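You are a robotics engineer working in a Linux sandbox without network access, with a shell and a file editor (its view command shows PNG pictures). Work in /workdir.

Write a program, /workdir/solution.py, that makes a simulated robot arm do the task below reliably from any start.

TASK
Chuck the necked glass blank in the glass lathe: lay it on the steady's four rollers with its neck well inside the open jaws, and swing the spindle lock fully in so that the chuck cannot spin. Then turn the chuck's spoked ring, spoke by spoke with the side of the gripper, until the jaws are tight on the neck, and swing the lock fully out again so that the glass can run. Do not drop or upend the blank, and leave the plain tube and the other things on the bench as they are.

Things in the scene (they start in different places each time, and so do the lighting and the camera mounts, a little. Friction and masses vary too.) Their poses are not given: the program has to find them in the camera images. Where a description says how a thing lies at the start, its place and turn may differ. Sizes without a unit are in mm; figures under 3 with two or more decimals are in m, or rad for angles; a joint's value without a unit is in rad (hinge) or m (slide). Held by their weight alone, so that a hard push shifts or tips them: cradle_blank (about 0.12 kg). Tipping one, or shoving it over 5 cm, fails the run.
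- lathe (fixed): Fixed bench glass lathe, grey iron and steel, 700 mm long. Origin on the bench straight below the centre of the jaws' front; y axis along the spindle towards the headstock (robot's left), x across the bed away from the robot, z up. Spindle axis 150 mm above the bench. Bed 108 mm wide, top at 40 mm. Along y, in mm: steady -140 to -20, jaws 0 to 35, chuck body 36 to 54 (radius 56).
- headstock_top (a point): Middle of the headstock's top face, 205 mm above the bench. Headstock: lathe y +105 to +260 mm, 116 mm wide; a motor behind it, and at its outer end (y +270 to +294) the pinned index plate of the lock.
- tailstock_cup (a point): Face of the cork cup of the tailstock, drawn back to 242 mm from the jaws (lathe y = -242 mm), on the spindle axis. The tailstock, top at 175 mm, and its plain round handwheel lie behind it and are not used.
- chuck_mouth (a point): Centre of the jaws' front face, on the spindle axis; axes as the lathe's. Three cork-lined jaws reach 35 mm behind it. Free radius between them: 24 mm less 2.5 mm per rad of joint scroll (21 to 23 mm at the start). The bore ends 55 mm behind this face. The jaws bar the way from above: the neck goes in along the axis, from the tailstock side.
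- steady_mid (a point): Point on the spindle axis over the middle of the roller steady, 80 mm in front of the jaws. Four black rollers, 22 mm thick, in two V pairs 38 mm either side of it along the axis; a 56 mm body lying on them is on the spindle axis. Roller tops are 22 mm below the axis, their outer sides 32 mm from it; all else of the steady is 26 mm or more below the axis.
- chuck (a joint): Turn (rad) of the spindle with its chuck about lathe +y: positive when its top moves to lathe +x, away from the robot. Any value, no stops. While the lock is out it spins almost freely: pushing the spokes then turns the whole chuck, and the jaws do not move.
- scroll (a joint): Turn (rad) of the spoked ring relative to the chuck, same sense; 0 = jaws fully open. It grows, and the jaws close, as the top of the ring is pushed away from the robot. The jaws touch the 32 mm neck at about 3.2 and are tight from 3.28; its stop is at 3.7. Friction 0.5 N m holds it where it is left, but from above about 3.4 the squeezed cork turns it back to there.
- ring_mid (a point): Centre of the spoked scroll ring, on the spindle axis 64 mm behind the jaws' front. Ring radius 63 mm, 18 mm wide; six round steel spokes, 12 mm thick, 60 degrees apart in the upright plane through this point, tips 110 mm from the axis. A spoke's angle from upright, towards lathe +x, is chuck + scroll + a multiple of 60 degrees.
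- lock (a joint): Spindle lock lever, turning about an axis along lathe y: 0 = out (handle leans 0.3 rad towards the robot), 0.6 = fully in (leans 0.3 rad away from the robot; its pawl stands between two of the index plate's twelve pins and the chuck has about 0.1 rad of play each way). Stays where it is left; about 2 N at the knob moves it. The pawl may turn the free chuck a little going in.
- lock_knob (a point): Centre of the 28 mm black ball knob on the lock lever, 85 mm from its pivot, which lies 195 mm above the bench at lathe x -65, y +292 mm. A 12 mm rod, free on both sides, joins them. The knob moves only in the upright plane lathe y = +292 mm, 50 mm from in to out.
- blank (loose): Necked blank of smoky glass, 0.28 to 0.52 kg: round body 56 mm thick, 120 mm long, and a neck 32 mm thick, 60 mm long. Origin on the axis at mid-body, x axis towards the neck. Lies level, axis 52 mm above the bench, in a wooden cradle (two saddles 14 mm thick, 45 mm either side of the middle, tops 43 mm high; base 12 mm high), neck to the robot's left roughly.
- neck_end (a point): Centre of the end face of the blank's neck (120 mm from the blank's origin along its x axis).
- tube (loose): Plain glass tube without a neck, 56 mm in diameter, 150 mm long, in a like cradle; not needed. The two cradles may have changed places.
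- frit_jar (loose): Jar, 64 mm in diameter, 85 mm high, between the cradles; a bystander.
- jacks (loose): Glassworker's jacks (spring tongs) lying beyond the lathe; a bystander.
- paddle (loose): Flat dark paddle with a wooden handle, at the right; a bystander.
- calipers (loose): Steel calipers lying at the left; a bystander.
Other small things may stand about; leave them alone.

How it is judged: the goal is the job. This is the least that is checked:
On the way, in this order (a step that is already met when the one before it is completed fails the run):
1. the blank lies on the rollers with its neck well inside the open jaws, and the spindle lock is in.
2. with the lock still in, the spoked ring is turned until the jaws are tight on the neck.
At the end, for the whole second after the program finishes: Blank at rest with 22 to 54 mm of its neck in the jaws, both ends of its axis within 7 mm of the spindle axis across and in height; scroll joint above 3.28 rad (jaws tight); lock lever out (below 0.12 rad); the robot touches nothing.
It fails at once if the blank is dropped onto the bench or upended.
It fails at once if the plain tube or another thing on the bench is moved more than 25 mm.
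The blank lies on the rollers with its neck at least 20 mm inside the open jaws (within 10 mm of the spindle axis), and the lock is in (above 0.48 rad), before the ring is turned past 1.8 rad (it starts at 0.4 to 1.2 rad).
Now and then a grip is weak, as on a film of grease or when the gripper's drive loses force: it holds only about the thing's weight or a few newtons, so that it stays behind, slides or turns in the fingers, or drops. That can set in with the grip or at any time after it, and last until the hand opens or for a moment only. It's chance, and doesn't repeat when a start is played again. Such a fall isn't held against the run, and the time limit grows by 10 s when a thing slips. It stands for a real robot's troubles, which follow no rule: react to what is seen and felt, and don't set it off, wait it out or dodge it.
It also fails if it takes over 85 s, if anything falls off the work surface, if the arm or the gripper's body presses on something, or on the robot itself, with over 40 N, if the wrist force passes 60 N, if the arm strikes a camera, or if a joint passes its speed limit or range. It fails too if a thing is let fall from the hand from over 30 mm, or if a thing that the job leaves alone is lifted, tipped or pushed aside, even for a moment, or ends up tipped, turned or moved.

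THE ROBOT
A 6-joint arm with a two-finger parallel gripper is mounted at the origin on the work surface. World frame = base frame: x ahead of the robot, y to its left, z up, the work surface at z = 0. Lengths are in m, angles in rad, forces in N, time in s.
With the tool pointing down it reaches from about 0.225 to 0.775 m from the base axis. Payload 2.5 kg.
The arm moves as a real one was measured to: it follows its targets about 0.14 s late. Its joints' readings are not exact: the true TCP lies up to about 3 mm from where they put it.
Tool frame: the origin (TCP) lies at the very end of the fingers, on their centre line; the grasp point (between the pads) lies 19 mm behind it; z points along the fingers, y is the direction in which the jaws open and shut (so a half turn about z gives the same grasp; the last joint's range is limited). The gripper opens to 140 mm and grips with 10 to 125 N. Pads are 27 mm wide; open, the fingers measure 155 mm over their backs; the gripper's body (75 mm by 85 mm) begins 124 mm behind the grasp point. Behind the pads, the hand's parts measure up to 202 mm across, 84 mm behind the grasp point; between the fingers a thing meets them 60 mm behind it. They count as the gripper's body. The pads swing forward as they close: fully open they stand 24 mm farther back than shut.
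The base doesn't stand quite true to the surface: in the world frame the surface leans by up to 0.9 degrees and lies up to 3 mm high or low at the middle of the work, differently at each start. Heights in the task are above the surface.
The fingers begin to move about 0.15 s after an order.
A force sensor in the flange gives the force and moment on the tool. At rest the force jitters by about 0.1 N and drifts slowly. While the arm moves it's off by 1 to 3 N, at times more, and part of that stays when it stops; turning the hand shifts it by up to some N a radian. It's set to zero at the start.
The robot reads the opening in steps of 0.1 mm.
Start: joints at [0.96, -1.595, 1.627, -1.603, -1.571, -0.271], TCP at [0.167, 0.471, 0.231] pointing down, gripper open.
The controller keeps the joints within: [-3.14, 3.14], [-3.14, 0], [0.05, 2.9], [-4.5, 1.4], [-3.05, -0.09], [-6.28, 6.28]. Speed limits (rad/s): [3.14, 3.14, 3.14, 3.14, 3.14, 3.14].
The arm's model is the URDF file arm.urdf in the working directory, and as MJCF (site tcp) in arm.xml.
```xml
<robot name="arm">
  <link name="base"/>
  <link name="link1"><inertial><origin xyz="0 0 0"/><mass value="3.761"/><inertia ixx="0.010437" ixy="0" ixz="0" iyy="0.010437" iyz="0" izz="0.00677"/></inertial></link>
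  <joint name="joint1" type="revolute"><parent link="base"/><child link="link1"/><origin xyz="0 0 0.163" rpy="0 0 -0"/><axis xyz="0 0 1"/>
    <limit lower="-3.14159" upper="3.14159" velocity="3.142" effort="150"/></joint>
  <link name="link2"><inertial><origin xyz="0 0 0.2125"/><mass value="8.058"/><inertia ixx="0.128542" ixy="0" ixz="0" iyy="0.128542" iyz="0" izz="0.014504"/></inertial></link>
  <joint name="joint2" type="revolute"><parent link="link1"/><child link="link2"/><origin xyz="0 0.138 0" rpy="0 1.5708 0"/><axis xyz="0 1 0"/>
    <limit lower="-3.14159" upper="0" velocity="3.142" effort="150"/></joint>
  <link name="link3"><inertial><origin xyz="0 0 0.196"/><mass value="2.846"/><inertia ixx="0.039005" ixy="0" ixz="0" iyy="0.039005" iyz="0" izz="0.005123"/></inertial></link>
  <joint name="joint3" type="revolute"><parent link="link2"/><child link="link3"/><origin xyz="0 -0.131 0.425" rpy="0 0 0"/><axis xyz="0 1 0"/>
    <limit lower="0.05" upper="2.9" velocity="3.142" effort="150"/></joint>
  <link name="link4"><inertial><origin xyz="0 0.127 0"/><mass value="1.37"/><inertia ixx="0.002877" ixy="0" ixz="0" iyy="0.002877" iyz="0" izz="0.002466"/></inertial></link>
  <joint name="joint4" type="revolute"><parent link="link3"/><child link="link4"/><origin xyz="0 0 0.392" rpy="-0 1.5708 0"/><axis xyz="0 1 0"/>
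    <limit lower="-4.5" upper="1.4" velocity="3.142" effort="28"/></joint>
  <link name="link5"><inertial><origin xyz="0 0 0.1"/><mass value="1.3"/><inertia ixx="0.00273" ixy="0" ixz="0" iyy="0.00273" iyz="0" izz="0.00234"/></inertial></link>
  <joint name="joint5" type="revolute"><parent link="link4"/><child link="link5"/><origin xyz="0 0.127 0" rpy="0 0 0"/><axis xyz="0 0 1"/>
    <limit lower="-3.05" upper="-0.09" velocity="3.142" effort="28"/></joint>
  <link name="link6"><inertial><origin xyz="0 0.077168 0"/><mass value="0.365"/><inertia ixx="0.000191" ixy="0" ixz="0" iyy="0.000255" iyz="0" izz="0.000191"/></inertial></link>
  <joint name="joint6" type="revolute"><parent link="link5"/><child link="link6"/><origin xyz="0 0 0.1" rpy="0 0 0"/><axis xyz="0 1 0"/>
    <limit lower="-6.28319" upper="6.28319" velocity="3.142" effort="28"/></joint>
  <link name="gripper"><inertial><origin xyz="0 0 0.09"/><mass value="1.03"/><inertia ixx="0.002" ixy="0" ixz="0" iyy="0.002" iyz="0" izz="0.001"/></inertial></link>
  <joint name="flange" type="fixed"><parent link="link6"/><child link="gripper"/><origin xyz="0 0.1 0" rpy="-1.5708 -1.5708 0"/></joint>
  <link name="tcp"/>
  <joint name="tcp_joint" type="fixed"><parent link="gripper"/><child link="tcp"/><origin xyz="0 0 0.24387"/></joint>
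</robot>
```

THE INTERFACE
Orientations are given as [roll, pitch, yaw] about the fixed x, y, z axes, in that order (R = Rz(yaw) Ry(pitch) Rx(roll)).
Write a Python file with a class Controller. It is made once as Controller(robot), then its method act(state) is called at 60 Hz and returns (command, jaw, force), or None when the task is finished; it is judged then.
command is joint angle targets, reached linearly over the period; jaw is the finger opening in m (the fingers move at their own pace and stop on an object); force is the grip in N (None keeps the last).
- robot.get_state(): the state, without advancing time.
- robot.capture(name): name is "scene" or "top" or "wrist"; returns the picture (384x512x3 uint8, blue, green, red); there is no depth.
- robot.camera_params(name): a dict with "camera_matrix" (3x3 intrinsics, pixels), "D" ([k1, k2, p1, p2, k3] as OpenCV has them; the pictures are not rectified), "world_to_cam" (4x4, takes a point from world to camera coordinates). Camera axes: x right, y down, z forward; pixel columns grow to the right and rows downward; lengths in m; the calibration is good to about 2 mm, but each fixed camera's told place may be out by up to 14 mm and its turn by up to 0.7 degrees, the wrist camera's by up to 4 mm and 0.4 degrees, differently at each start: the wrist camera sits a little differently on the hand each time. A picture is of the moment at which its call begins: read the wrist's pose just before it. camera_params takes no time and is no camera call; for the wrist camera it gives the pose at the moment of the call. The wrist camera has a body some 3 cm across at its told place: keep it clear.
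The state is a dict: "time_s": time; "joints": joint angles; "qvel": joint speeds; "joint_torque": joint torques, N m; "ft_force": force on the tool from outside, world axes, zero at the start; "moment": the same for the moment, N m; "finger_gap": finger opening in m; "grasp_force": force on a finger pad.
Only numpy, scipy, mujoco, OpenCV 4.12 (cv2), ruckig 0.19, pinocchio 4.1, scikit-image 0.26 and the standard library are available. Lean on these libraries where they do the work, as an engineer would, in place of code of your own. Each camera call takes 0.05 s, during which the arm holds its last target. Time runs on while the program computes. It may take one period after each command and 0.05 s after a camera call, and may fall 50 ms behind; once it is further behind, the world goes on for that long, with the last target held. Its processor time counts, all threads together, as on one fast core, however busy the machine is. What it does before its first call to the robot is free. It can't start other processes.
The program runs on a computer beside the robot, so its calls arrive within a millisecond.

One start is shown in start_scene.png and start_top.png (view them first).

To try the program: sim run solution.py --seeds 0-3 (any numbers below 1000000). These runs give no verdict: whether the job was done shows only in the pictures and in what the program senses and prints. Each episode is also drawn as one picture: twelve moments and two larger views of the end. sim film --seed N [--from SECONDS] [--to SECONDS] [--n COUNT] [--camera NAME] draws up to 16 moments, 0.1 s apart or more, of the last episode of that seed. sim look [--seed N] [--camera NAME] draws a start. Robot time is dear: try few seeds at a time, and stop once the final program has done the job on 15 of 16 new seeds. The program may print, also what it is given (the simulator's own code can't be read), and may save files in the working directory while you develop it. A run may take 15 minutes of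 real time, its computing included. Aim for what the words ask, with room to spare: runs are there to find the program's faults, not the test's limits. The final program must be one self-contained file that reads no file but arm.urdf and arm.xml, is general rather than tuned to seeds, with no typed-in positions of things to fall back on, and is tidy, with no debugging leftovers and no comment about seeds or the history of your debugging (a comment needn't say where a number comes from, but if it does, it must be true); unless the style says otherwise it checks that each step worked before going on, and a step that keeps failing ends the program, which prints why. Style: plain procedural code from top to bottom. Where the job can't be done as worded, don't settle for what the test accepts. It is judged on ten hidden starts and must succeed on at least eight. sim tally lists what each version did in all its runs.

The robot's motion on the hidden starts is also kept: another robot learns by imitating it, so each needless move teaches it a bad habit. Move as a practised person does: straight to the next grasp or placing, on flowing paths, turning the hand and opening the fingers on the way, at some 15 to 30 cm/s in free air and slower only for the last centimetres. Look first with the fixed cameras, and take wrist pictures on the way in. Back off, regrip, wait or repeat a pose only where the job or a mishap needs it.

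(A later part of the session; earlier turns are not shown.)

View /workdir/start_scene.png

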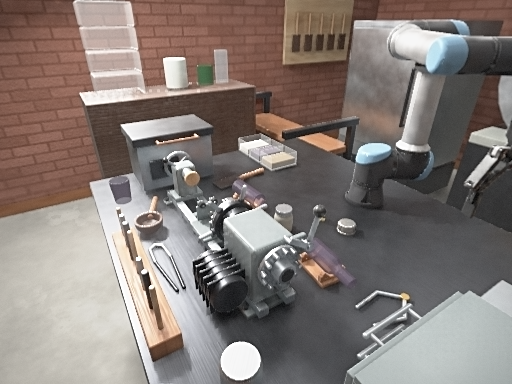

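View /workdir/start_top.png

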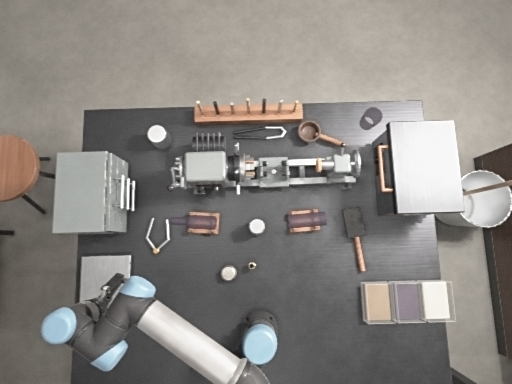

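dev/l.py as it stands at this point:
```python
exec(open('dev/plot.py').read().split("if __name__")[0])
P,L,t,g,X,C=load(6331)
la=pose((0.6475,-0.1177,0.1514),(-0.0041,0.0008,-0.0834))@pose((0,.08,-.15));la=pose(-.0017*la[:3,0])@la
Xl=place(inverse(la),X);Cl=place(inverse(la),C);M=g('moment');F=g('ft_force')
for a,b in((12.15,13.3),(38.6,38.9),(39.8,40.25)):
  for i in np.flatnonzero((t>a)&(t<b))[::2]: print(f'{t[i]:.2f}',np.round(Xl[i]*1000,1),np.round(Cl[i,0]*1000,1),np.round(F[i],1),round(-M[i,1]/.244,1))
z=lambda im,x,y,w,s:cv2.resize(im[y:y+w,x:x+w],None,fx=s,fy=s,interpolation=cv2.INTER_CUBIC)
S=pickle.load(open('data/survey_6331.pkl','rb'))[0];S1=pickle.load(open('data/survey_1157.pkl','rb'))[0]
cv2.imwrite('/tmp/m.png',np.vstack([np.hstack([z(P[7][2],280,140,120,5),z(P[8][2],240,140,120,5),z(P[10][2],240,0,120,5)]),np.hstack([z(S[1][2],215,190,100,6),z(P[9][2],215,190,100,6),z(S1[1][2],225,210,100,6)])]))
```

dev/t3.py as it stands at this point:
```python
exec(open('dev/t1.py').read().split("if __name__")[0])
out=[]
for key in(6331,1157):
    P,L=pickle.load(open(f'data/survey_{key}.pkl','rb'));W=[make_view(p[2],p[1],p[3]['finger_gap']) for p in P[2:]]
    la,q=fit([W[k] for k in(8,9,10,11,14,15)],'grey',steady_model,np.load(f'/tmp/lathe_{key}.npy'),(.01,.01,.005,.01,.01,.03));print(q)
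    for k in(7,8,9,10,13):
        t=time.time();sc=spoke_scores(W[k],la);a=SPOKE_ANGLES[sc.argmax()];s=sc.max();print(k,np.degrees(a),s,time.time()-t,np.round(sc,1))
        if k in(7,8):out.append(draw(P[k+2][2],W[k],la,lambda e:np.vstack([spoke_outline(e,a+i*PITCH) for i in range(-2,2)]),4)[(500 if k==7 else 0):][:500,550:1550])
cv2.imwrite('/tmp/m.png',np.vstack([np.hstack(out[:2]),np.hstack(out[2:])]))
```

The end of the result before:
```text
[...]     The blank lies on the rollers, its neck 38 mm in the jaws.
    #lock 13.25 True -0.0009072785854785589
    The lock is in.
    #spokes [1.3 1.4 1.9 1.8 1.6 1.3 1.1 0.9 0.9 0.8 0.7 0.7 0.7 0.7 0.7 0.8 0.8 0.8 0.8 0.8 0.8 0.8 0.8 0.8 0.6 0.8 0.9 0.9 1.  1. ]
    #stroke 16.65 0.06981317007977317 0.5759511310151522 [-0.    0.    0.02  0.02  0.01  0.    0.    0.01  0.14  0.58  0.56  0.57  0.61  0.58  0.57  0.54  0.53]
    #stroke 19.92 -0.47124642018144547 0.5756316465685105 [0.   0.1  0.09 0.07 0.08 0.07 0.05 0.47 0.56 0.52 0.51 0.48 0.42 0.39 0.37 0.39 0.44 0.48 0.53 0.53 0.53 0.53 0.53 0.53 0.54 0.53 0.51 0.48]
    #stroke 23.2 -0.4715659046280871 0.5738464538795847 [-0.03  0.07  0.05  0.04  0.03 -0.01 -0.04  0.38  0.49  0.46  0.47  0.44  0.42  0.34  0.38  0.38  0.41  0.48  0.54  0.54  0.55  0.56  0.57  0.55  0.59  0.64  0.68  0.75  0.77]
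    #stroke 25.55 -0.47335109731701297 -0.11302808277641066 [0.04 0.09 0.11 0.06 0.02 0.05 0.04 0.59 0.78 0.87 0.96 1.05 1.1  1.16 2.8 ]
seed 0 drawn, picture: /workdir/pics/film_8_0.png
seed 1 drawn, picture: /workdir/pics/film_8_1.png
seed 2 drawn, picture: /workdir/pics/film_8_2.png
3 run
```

```bash
cd /workdir; python3 dev/plot.py 6331 21 31; cat > dev/l.py <<'E'
exec(open('dev/plot.py').read().split("if __name__")[0])
out=[]
for key,hx in((6331,.0017),(1157,-.002)):
  P,L,t,g,X,C=load(key)
  for k in(3,4):
    p=P[k];v=make_view(p[2],p[1],p[3]['finger_gap']);H=hand_at(p[3]['joints'])
    b,q=fit([v],'glass',blank_model,H@pose((hx,-.0118,.0153)),(.005,.005,1e-5,1e-5,1e-4,.02))
    o=blank_model(eye_in(v,b));pts,px,n,_=find_edges(v,'glass',b,o,4);r=-((px-project(v,b,pts))*n).sum(1)
    print(key,k,as_vector(inverse(H)@b),q)
    for name,m in(('body',(abs(pts[:,1])<.05)),('neck',(pts[:,1]>.06)&(pts[:,1]<.119)),('tail',pts[:,1]<-.055),('end',pts[:,1]>.119)):print('  ',name,np.round(r[m],1))
    im=cv2.resize(np.hstack([p[2][50:350,200:330],cv2.merge([np.clip(v.glass*4+40,0,255).astype('u1')]*3)[50:350,200:330]]),None,fx=3.6,fy=3.6,interpolation=cv2.INTER_CUBIC)
    for u in project(v,b,o[:,:3]):
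        for dx in(0,130): cv2.circle(im,tuple(np.round((u-[200-dx,50]+.5)*3.6-.5).astype(int)),1,(0,0,255),-1)
    if k==3:out.append(im)
cv2.imwrite('/tmp/m.png',np.hstack(out))
E
python3 dev/l.py
```

View /tmp/p.png

View /tmp/m.png

```text
6331 3 [ 0.0009 -0.0119  0.0153 -0.     -0.     -0.0041] 0.625
   body []
   neck [-0.   0.  -0.  -0.2  0.1 -0.5 -0.4 -0.2 -0.2 -0.2 -0.1 -0.1 -0.6 -0.7 -0.9 -0.4 -1.1 -1.2 -0.3 -0.3 -0.9 -1.7]
   tail [0.6 0.8 0.8 1.3 2.4]
   end [ 0.1 -0.1 -0.3  0.3  0.1  0.3  0.2 -0.1]
6331 4 [ 0.0019 -0.0118  0.0153 -0.     -0.      0.0049] 0.574468085106383
   body []
   neck [-0.4 -0.1  0.1 -0.5 -0.7 -0.3 -0.4 -0.2 -0.1 -0.3 -0.2 -0.  -0.3 -0.2 -0.9 -1.3 -0.9 -0.3 -0.6 -0.9 -0.9 -0.7 -0.8]
   tail [1.9 0.8 1.  0.8 1.2 1. ]
   end [-0.1  0.1  0.2 -0.   0.1 -0.2 -0.4]
1157 3 [-0.0021 -0.0112  0.0153 -0.     -0.      0.0038] 0.6041666666666666
   body []
   neck [ 0.1 -0.4 -0.2  0.4 -0.3  0.2 -0.4 -0.  -0.2 -0.   0.  -0.3  0.2 -0.3 -0.1  0.1 -0.1 -0.2 -0.1  0.4 -0.3 -0.5  0.1 -0.4 -0.1 -0.2 -0.2 -0. ]
   tail [3.5]
   end [-0.6 -0.2  0.2  0.2 -0.  -0.1  0.3 -0.7 -0.2  0.1]
1157 4 [-0.0021 -0.0113  0.0153 -0.     -0.      0.0056] 0.6875
   body []
   neck [ 0.1 -0.6 -0.3  0.2 -0.4 -0.8 -0.2  0.2  0.2 -0.2 -0.2  0.3 -0.2 -0.2 -0.2 -0.1 -0.7 -0.6 -0.2 -0.1 -0.  -0.  -0.3  0.2  0.1 -0.4 -0.1 -0.2 -0.1 -0.1]
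   tail []
   end [-0.1 -0.2  0.6  0.2 -0.3  0.7  0.3 -0.7]
Traceback (most recent call last):
  File "/workdir/dev/plot.py", line 27, in <module>
    I=I[:16];I+=[I[0]*0]*(-len(I)%4);cv2.imwrite('/tmp/m.png',np.vstack([np.hstack(I[i:i+4]) for i in range(0,len(I),4)]))
                 ~^^^
IndexError: list index out of range
```

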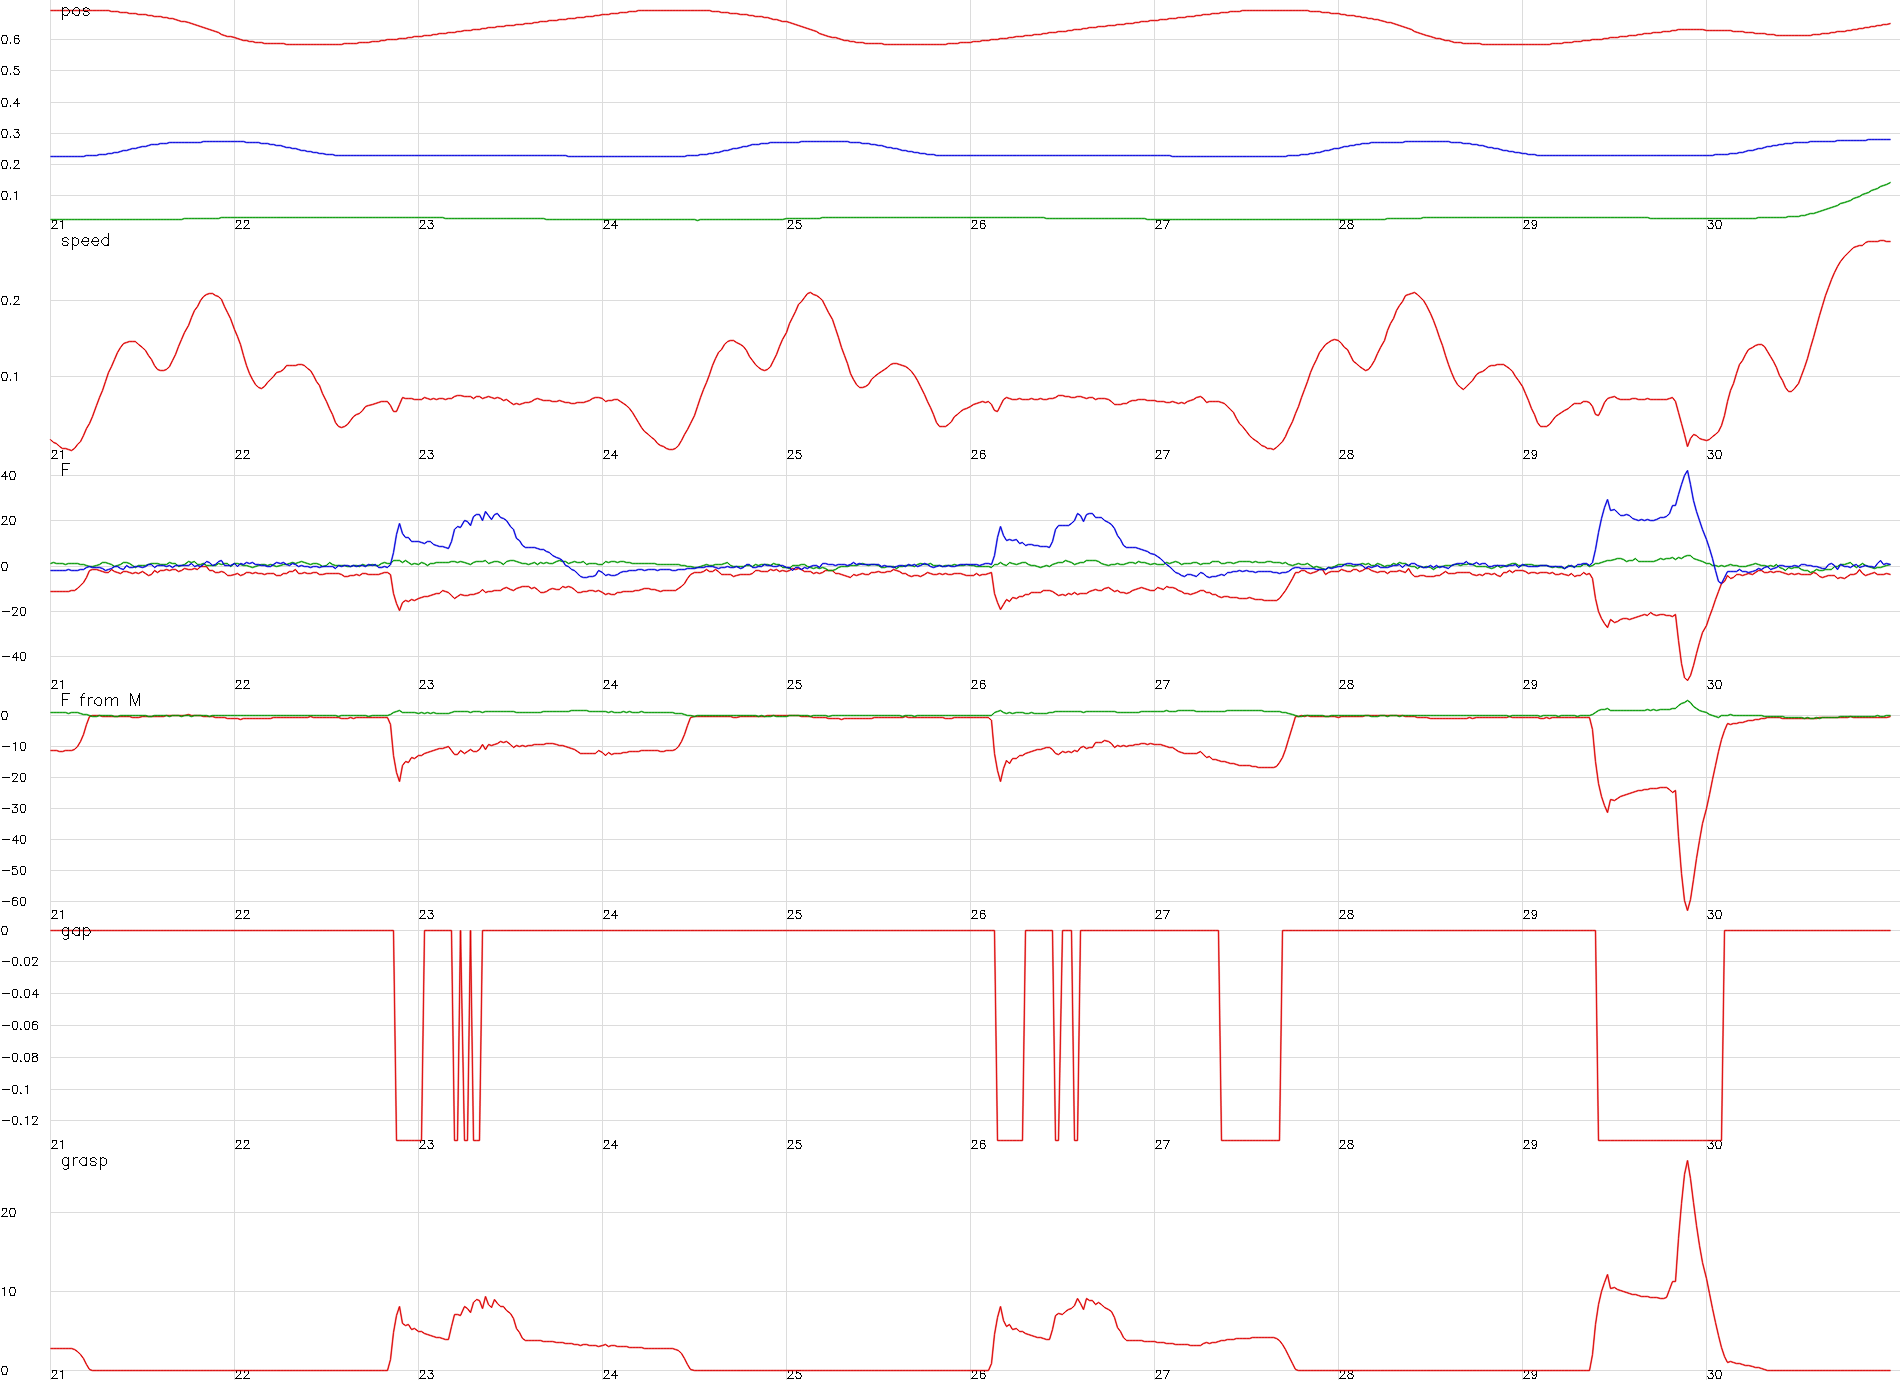

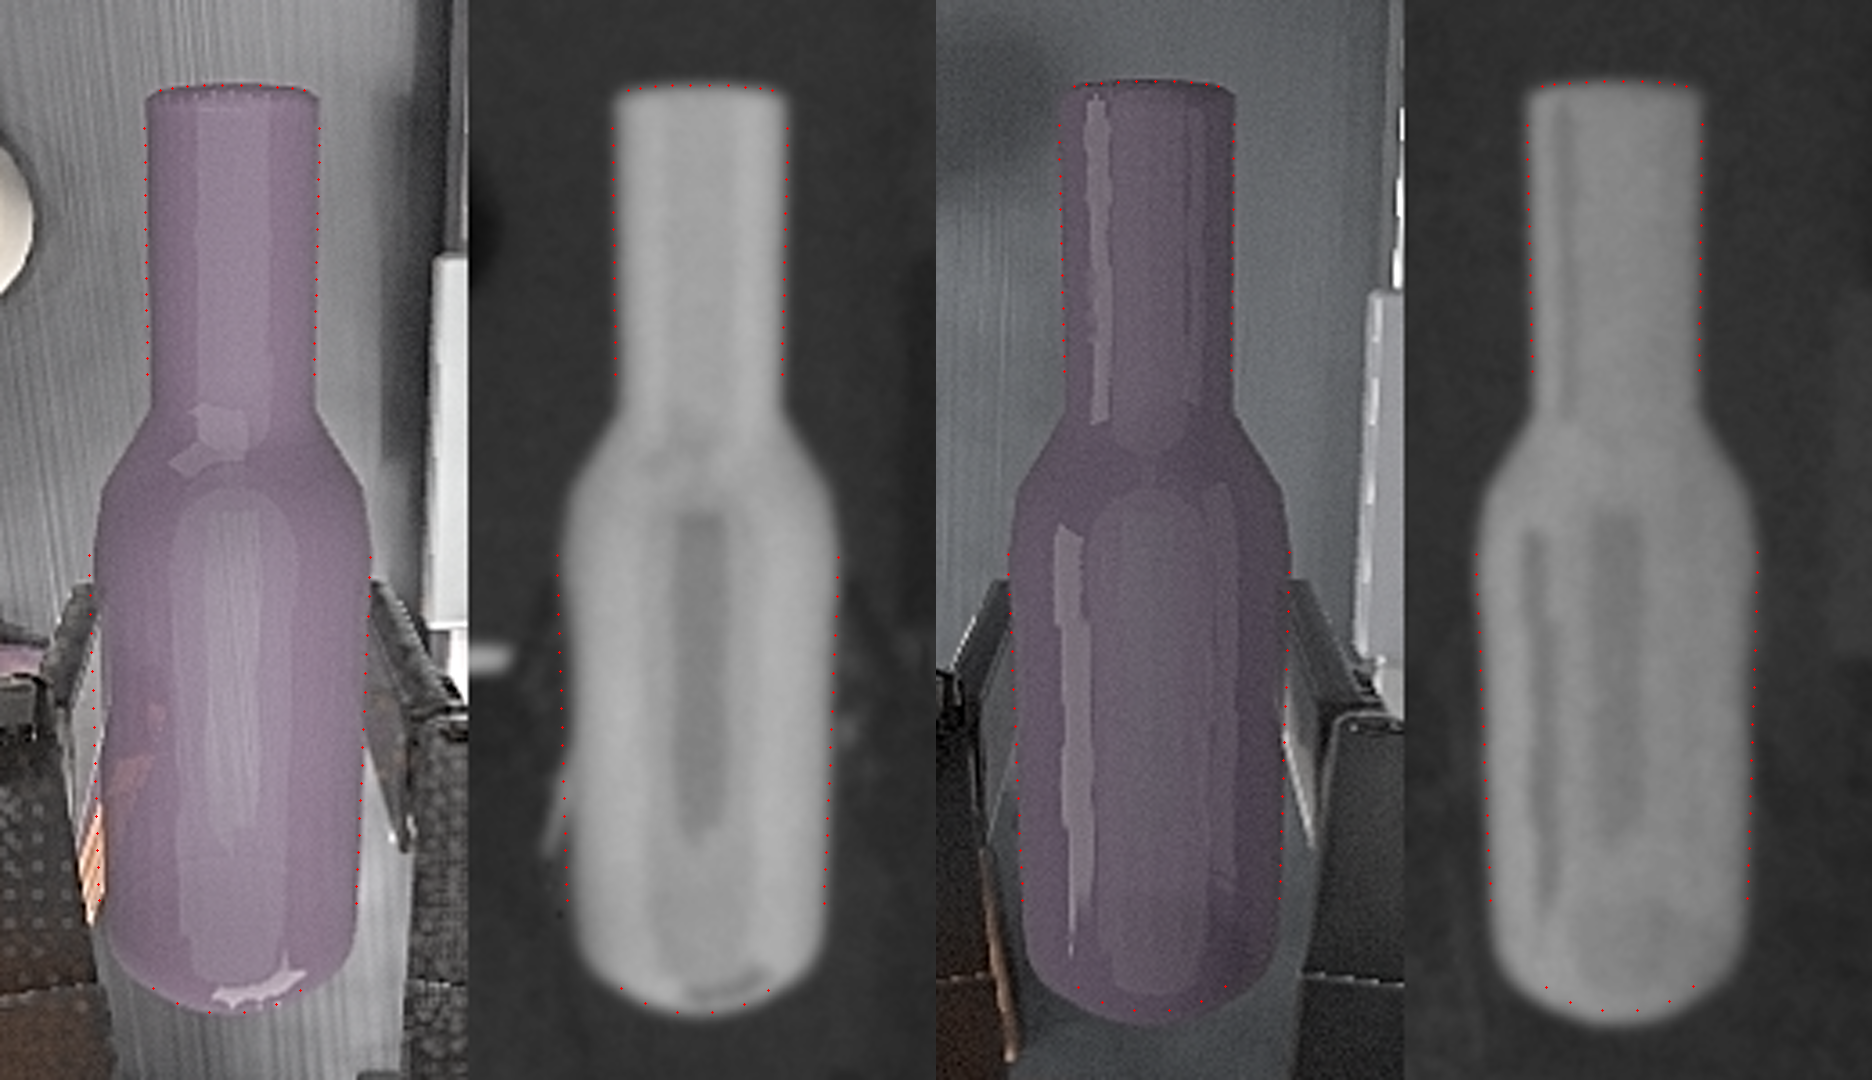

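```bash
cd /workdir; cat > dev/cal2.py <<'E'
exec(open('dev/plot.py').read().split("if __name__")[0])
from scipy.optimize import least_squares
GLASS_EDGE_BIAS=0
def blank(eye,d):
    tail=rod_end(eye,np.array([0,d['ty']+d['rho'],0]),d['R']-d['rho'],-1,8)
    tail[:,:3]+=d['rho']*unit(np.cross(tail[:,3:],eye-tail[:,:3]))
    return np.vstack([rod_sides(eye,(0,-.046,0),(0,.036,0),d['R'],20),rod_sides(eye,(0,.068,0),(0,.116,0),d['r'],16),tail,rod_end(eye,np.array([0,d['ny'],0]),d['r'],1,10)])
def bundle(sets,model,d,ch):
    keys=list(d);x=np.r_[list(d.values()),np.zeros(6*len(sets))];n=len(keys);x0=x.copy()
    for reach in(4,3,2,2):
        ms=[]
        for i,(vs,T,_) in enumerate(sets):
            c=x[n+6*i:n+6*i+6];Tn=T@pose(c[:3],c[3:])
            for v in vs:
                o=model(eye_in(v,Tn),dict(zip(keys,x)));pts,px,nn,_=find_edges(v,ch,Tn,o,reach)
                idx=[np.abs(o[:,:3]-p).sum(1).argmin() for p in pts];ms.append((i,v,idx,px,nn))
        def f(x):
            r=[]
            for i,v,idx,px,nn in ms:
                c=x[n+6*i:n+6*i+6];Tn=sets[i][1]@pose(c[:3],c[3:]);o=model(eye_in(v,Tn),dict(zip(keys,x)))
                r.append(((project(v,Tn,o[idx,:3])-px)*nn).sum(1)+x[n-1]*1000)
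            r=np.concatenate(r);r=np.sign(r)*np.sqrt(.25*np.log1p(r*r/.25))
            return np.concatenate([r,(x-x0)[:n]/[.01,.01,.01,.01,1e-5,.01],(x[n:].reshape(-1,6)/[s[2] for s in sets]).ravel()])
        r=least_squares(f,x,x_scale=.001,max_nfev=15);x=r.x
    print({k:float(round(v*1000,2)) for k,v in zip(keys,x)},np.median(abs(r.fun)));print(x[n:].reshape(-1,6))
    d=dict(zip(keys,x))
    global GLASS_EDGE_BIAS;GLASS_EDGE_BIAS=d['bias']*1000
    for i,(vs,T,_) in enumerate(sets):
        c=x[n+6*i:n+6*i+6];Tn=T@pose(c[:3],c[3:])
        for v in vs:
            a,q=fit([v],ch,lambda e:model(e,d),Tn,(.01,.01,.01,.003,1e-4,.1));b,q2=fit([v],ch,lambda e:model(e,d),Tn,LOOSE_BLANK)
            print(i,as_vector(inverse(Tn)@a)[:3],round(q,2),as_vector(inverse(Tn)@b)[2:4],round(q2,2))
B=[];mv=lambda p:make_view(p[2],p[1],p[3]['finger_gap'])
for key,hx,hz in((6331,.0017,.0142),(1157,-.002,.0167)):
    S,L=pickle.load(open(f'data/survey_{key}.pkl','rb'));W=[mv(p) for p in S[2:]];P=load(key)[0]
    b=pose((.437,.153,.054),(0,0,.138)) if key==6331 else pose((.44,.182,.051),(0,0,-.042))
    B.append(([W[k] for k in(2,3,4,7,12)]+[mv(P[1]),mv(P[2])],b,[.01,.01,.001,.005,.001,.1]))
    for k in(3,4): B.append(([mv(P[k])],hand_at(P[k][3]['joints'])@pose((hx,-.0118,hz)),[.01,.01,.0004,.005,.001,.1]))
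bundle(B,blank,dict(R=.0278,r=.0157,ty=-.060,rho=.009,ny=.12,bias=0.0001),'glass')
E
python3 dev/cal2.py
```

```text
{'R': 27.6, 'r': 15.72, 'ty': -61.05, 'rho': 11.34, 'ny': 120.0, 'bias': 0.18} 0.19508741124760404
[[-0.0002  0.0007  0.0022  0.0008 -0.     -0.0034]
 [-0.0001  0.0002 -0.0001  0.0003  0.      0.0012]
 [ 0.0002  0.0002 -0.0001 -0.     -0.      0.0037]
 [ 0.      0.0003  0.0012 -0.0017  0.     -0.001 ]
 [-0.      0.0004 -0.      0.0005  0.      0.0046]
 [-0.0004  0.0003  0.     -0.0002 -0.      0.0018]]
0 [ 0.0001 -0.0021 -0.0036] 0.71 [-0.0033 -0.    ] 0.78
0 [0.0003 0.0001 0.0004] 0.81 [ 0.0003 -0.0139] 0.78
0 [ 0.0003 -0.     -0.0004] 0.83 [-0.0012 -0.0454] 0.86
0 [-0.0014  0.0001 -0.0015] 0.74 [-0.0019  0.0075] 0.68
0 [-0.0005 -0.0002  0.001 ] 0.87 [ 0.0022 -0.0363] 0.77
0 [ 0.0003 -0.001  -0.0015] 0.58 [-0.002 -0.002] 0.67
0 [0.0004 0.0003 0.0009] 0.71 [0.001  0.0004] 0.74
1 [ 0.     -0.     -0.0004] 0.82 [-0.0004  0.0011] 0.71
2 [-0.0003  0.     -0.0004] 0.8 [-0.0003 -0.0069] 0.76
3 [ 0.0003 -0.0007 -0.0009] 0.8 [-0.0006 -0.0154] 0.81
3 [-0.      0.0003  0.0005] 0.84 [0.0005 0.0027] 0.8
3 [0.0001 0.0002 0.001 ] 0.82 [0.001  0.0094] 0.81
3 [0.0026 0.0005 0.0067] 0.8 [ 0.0075 -0.0216] 0.84
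3 [ 0.0004  0.0005 -0.002 ] 0.76 [-0.0004 -0.0264] 0.77
3 [ 0.0003 -0.0015 -0.0019] 0.79 [-0.0002 -0.0173] 0.82
3 [-0.0005  0.0004  0.0009] 0.72 [0.0017 0.0354] 0.68
4 [-0.0002 -0.      0.0001] 0.88 [0.0002 0.0042] 0.75
5 [-0.0002 -0.0001  0.0002] 0.71 [-0.0001 -0.0017] 0.82
```

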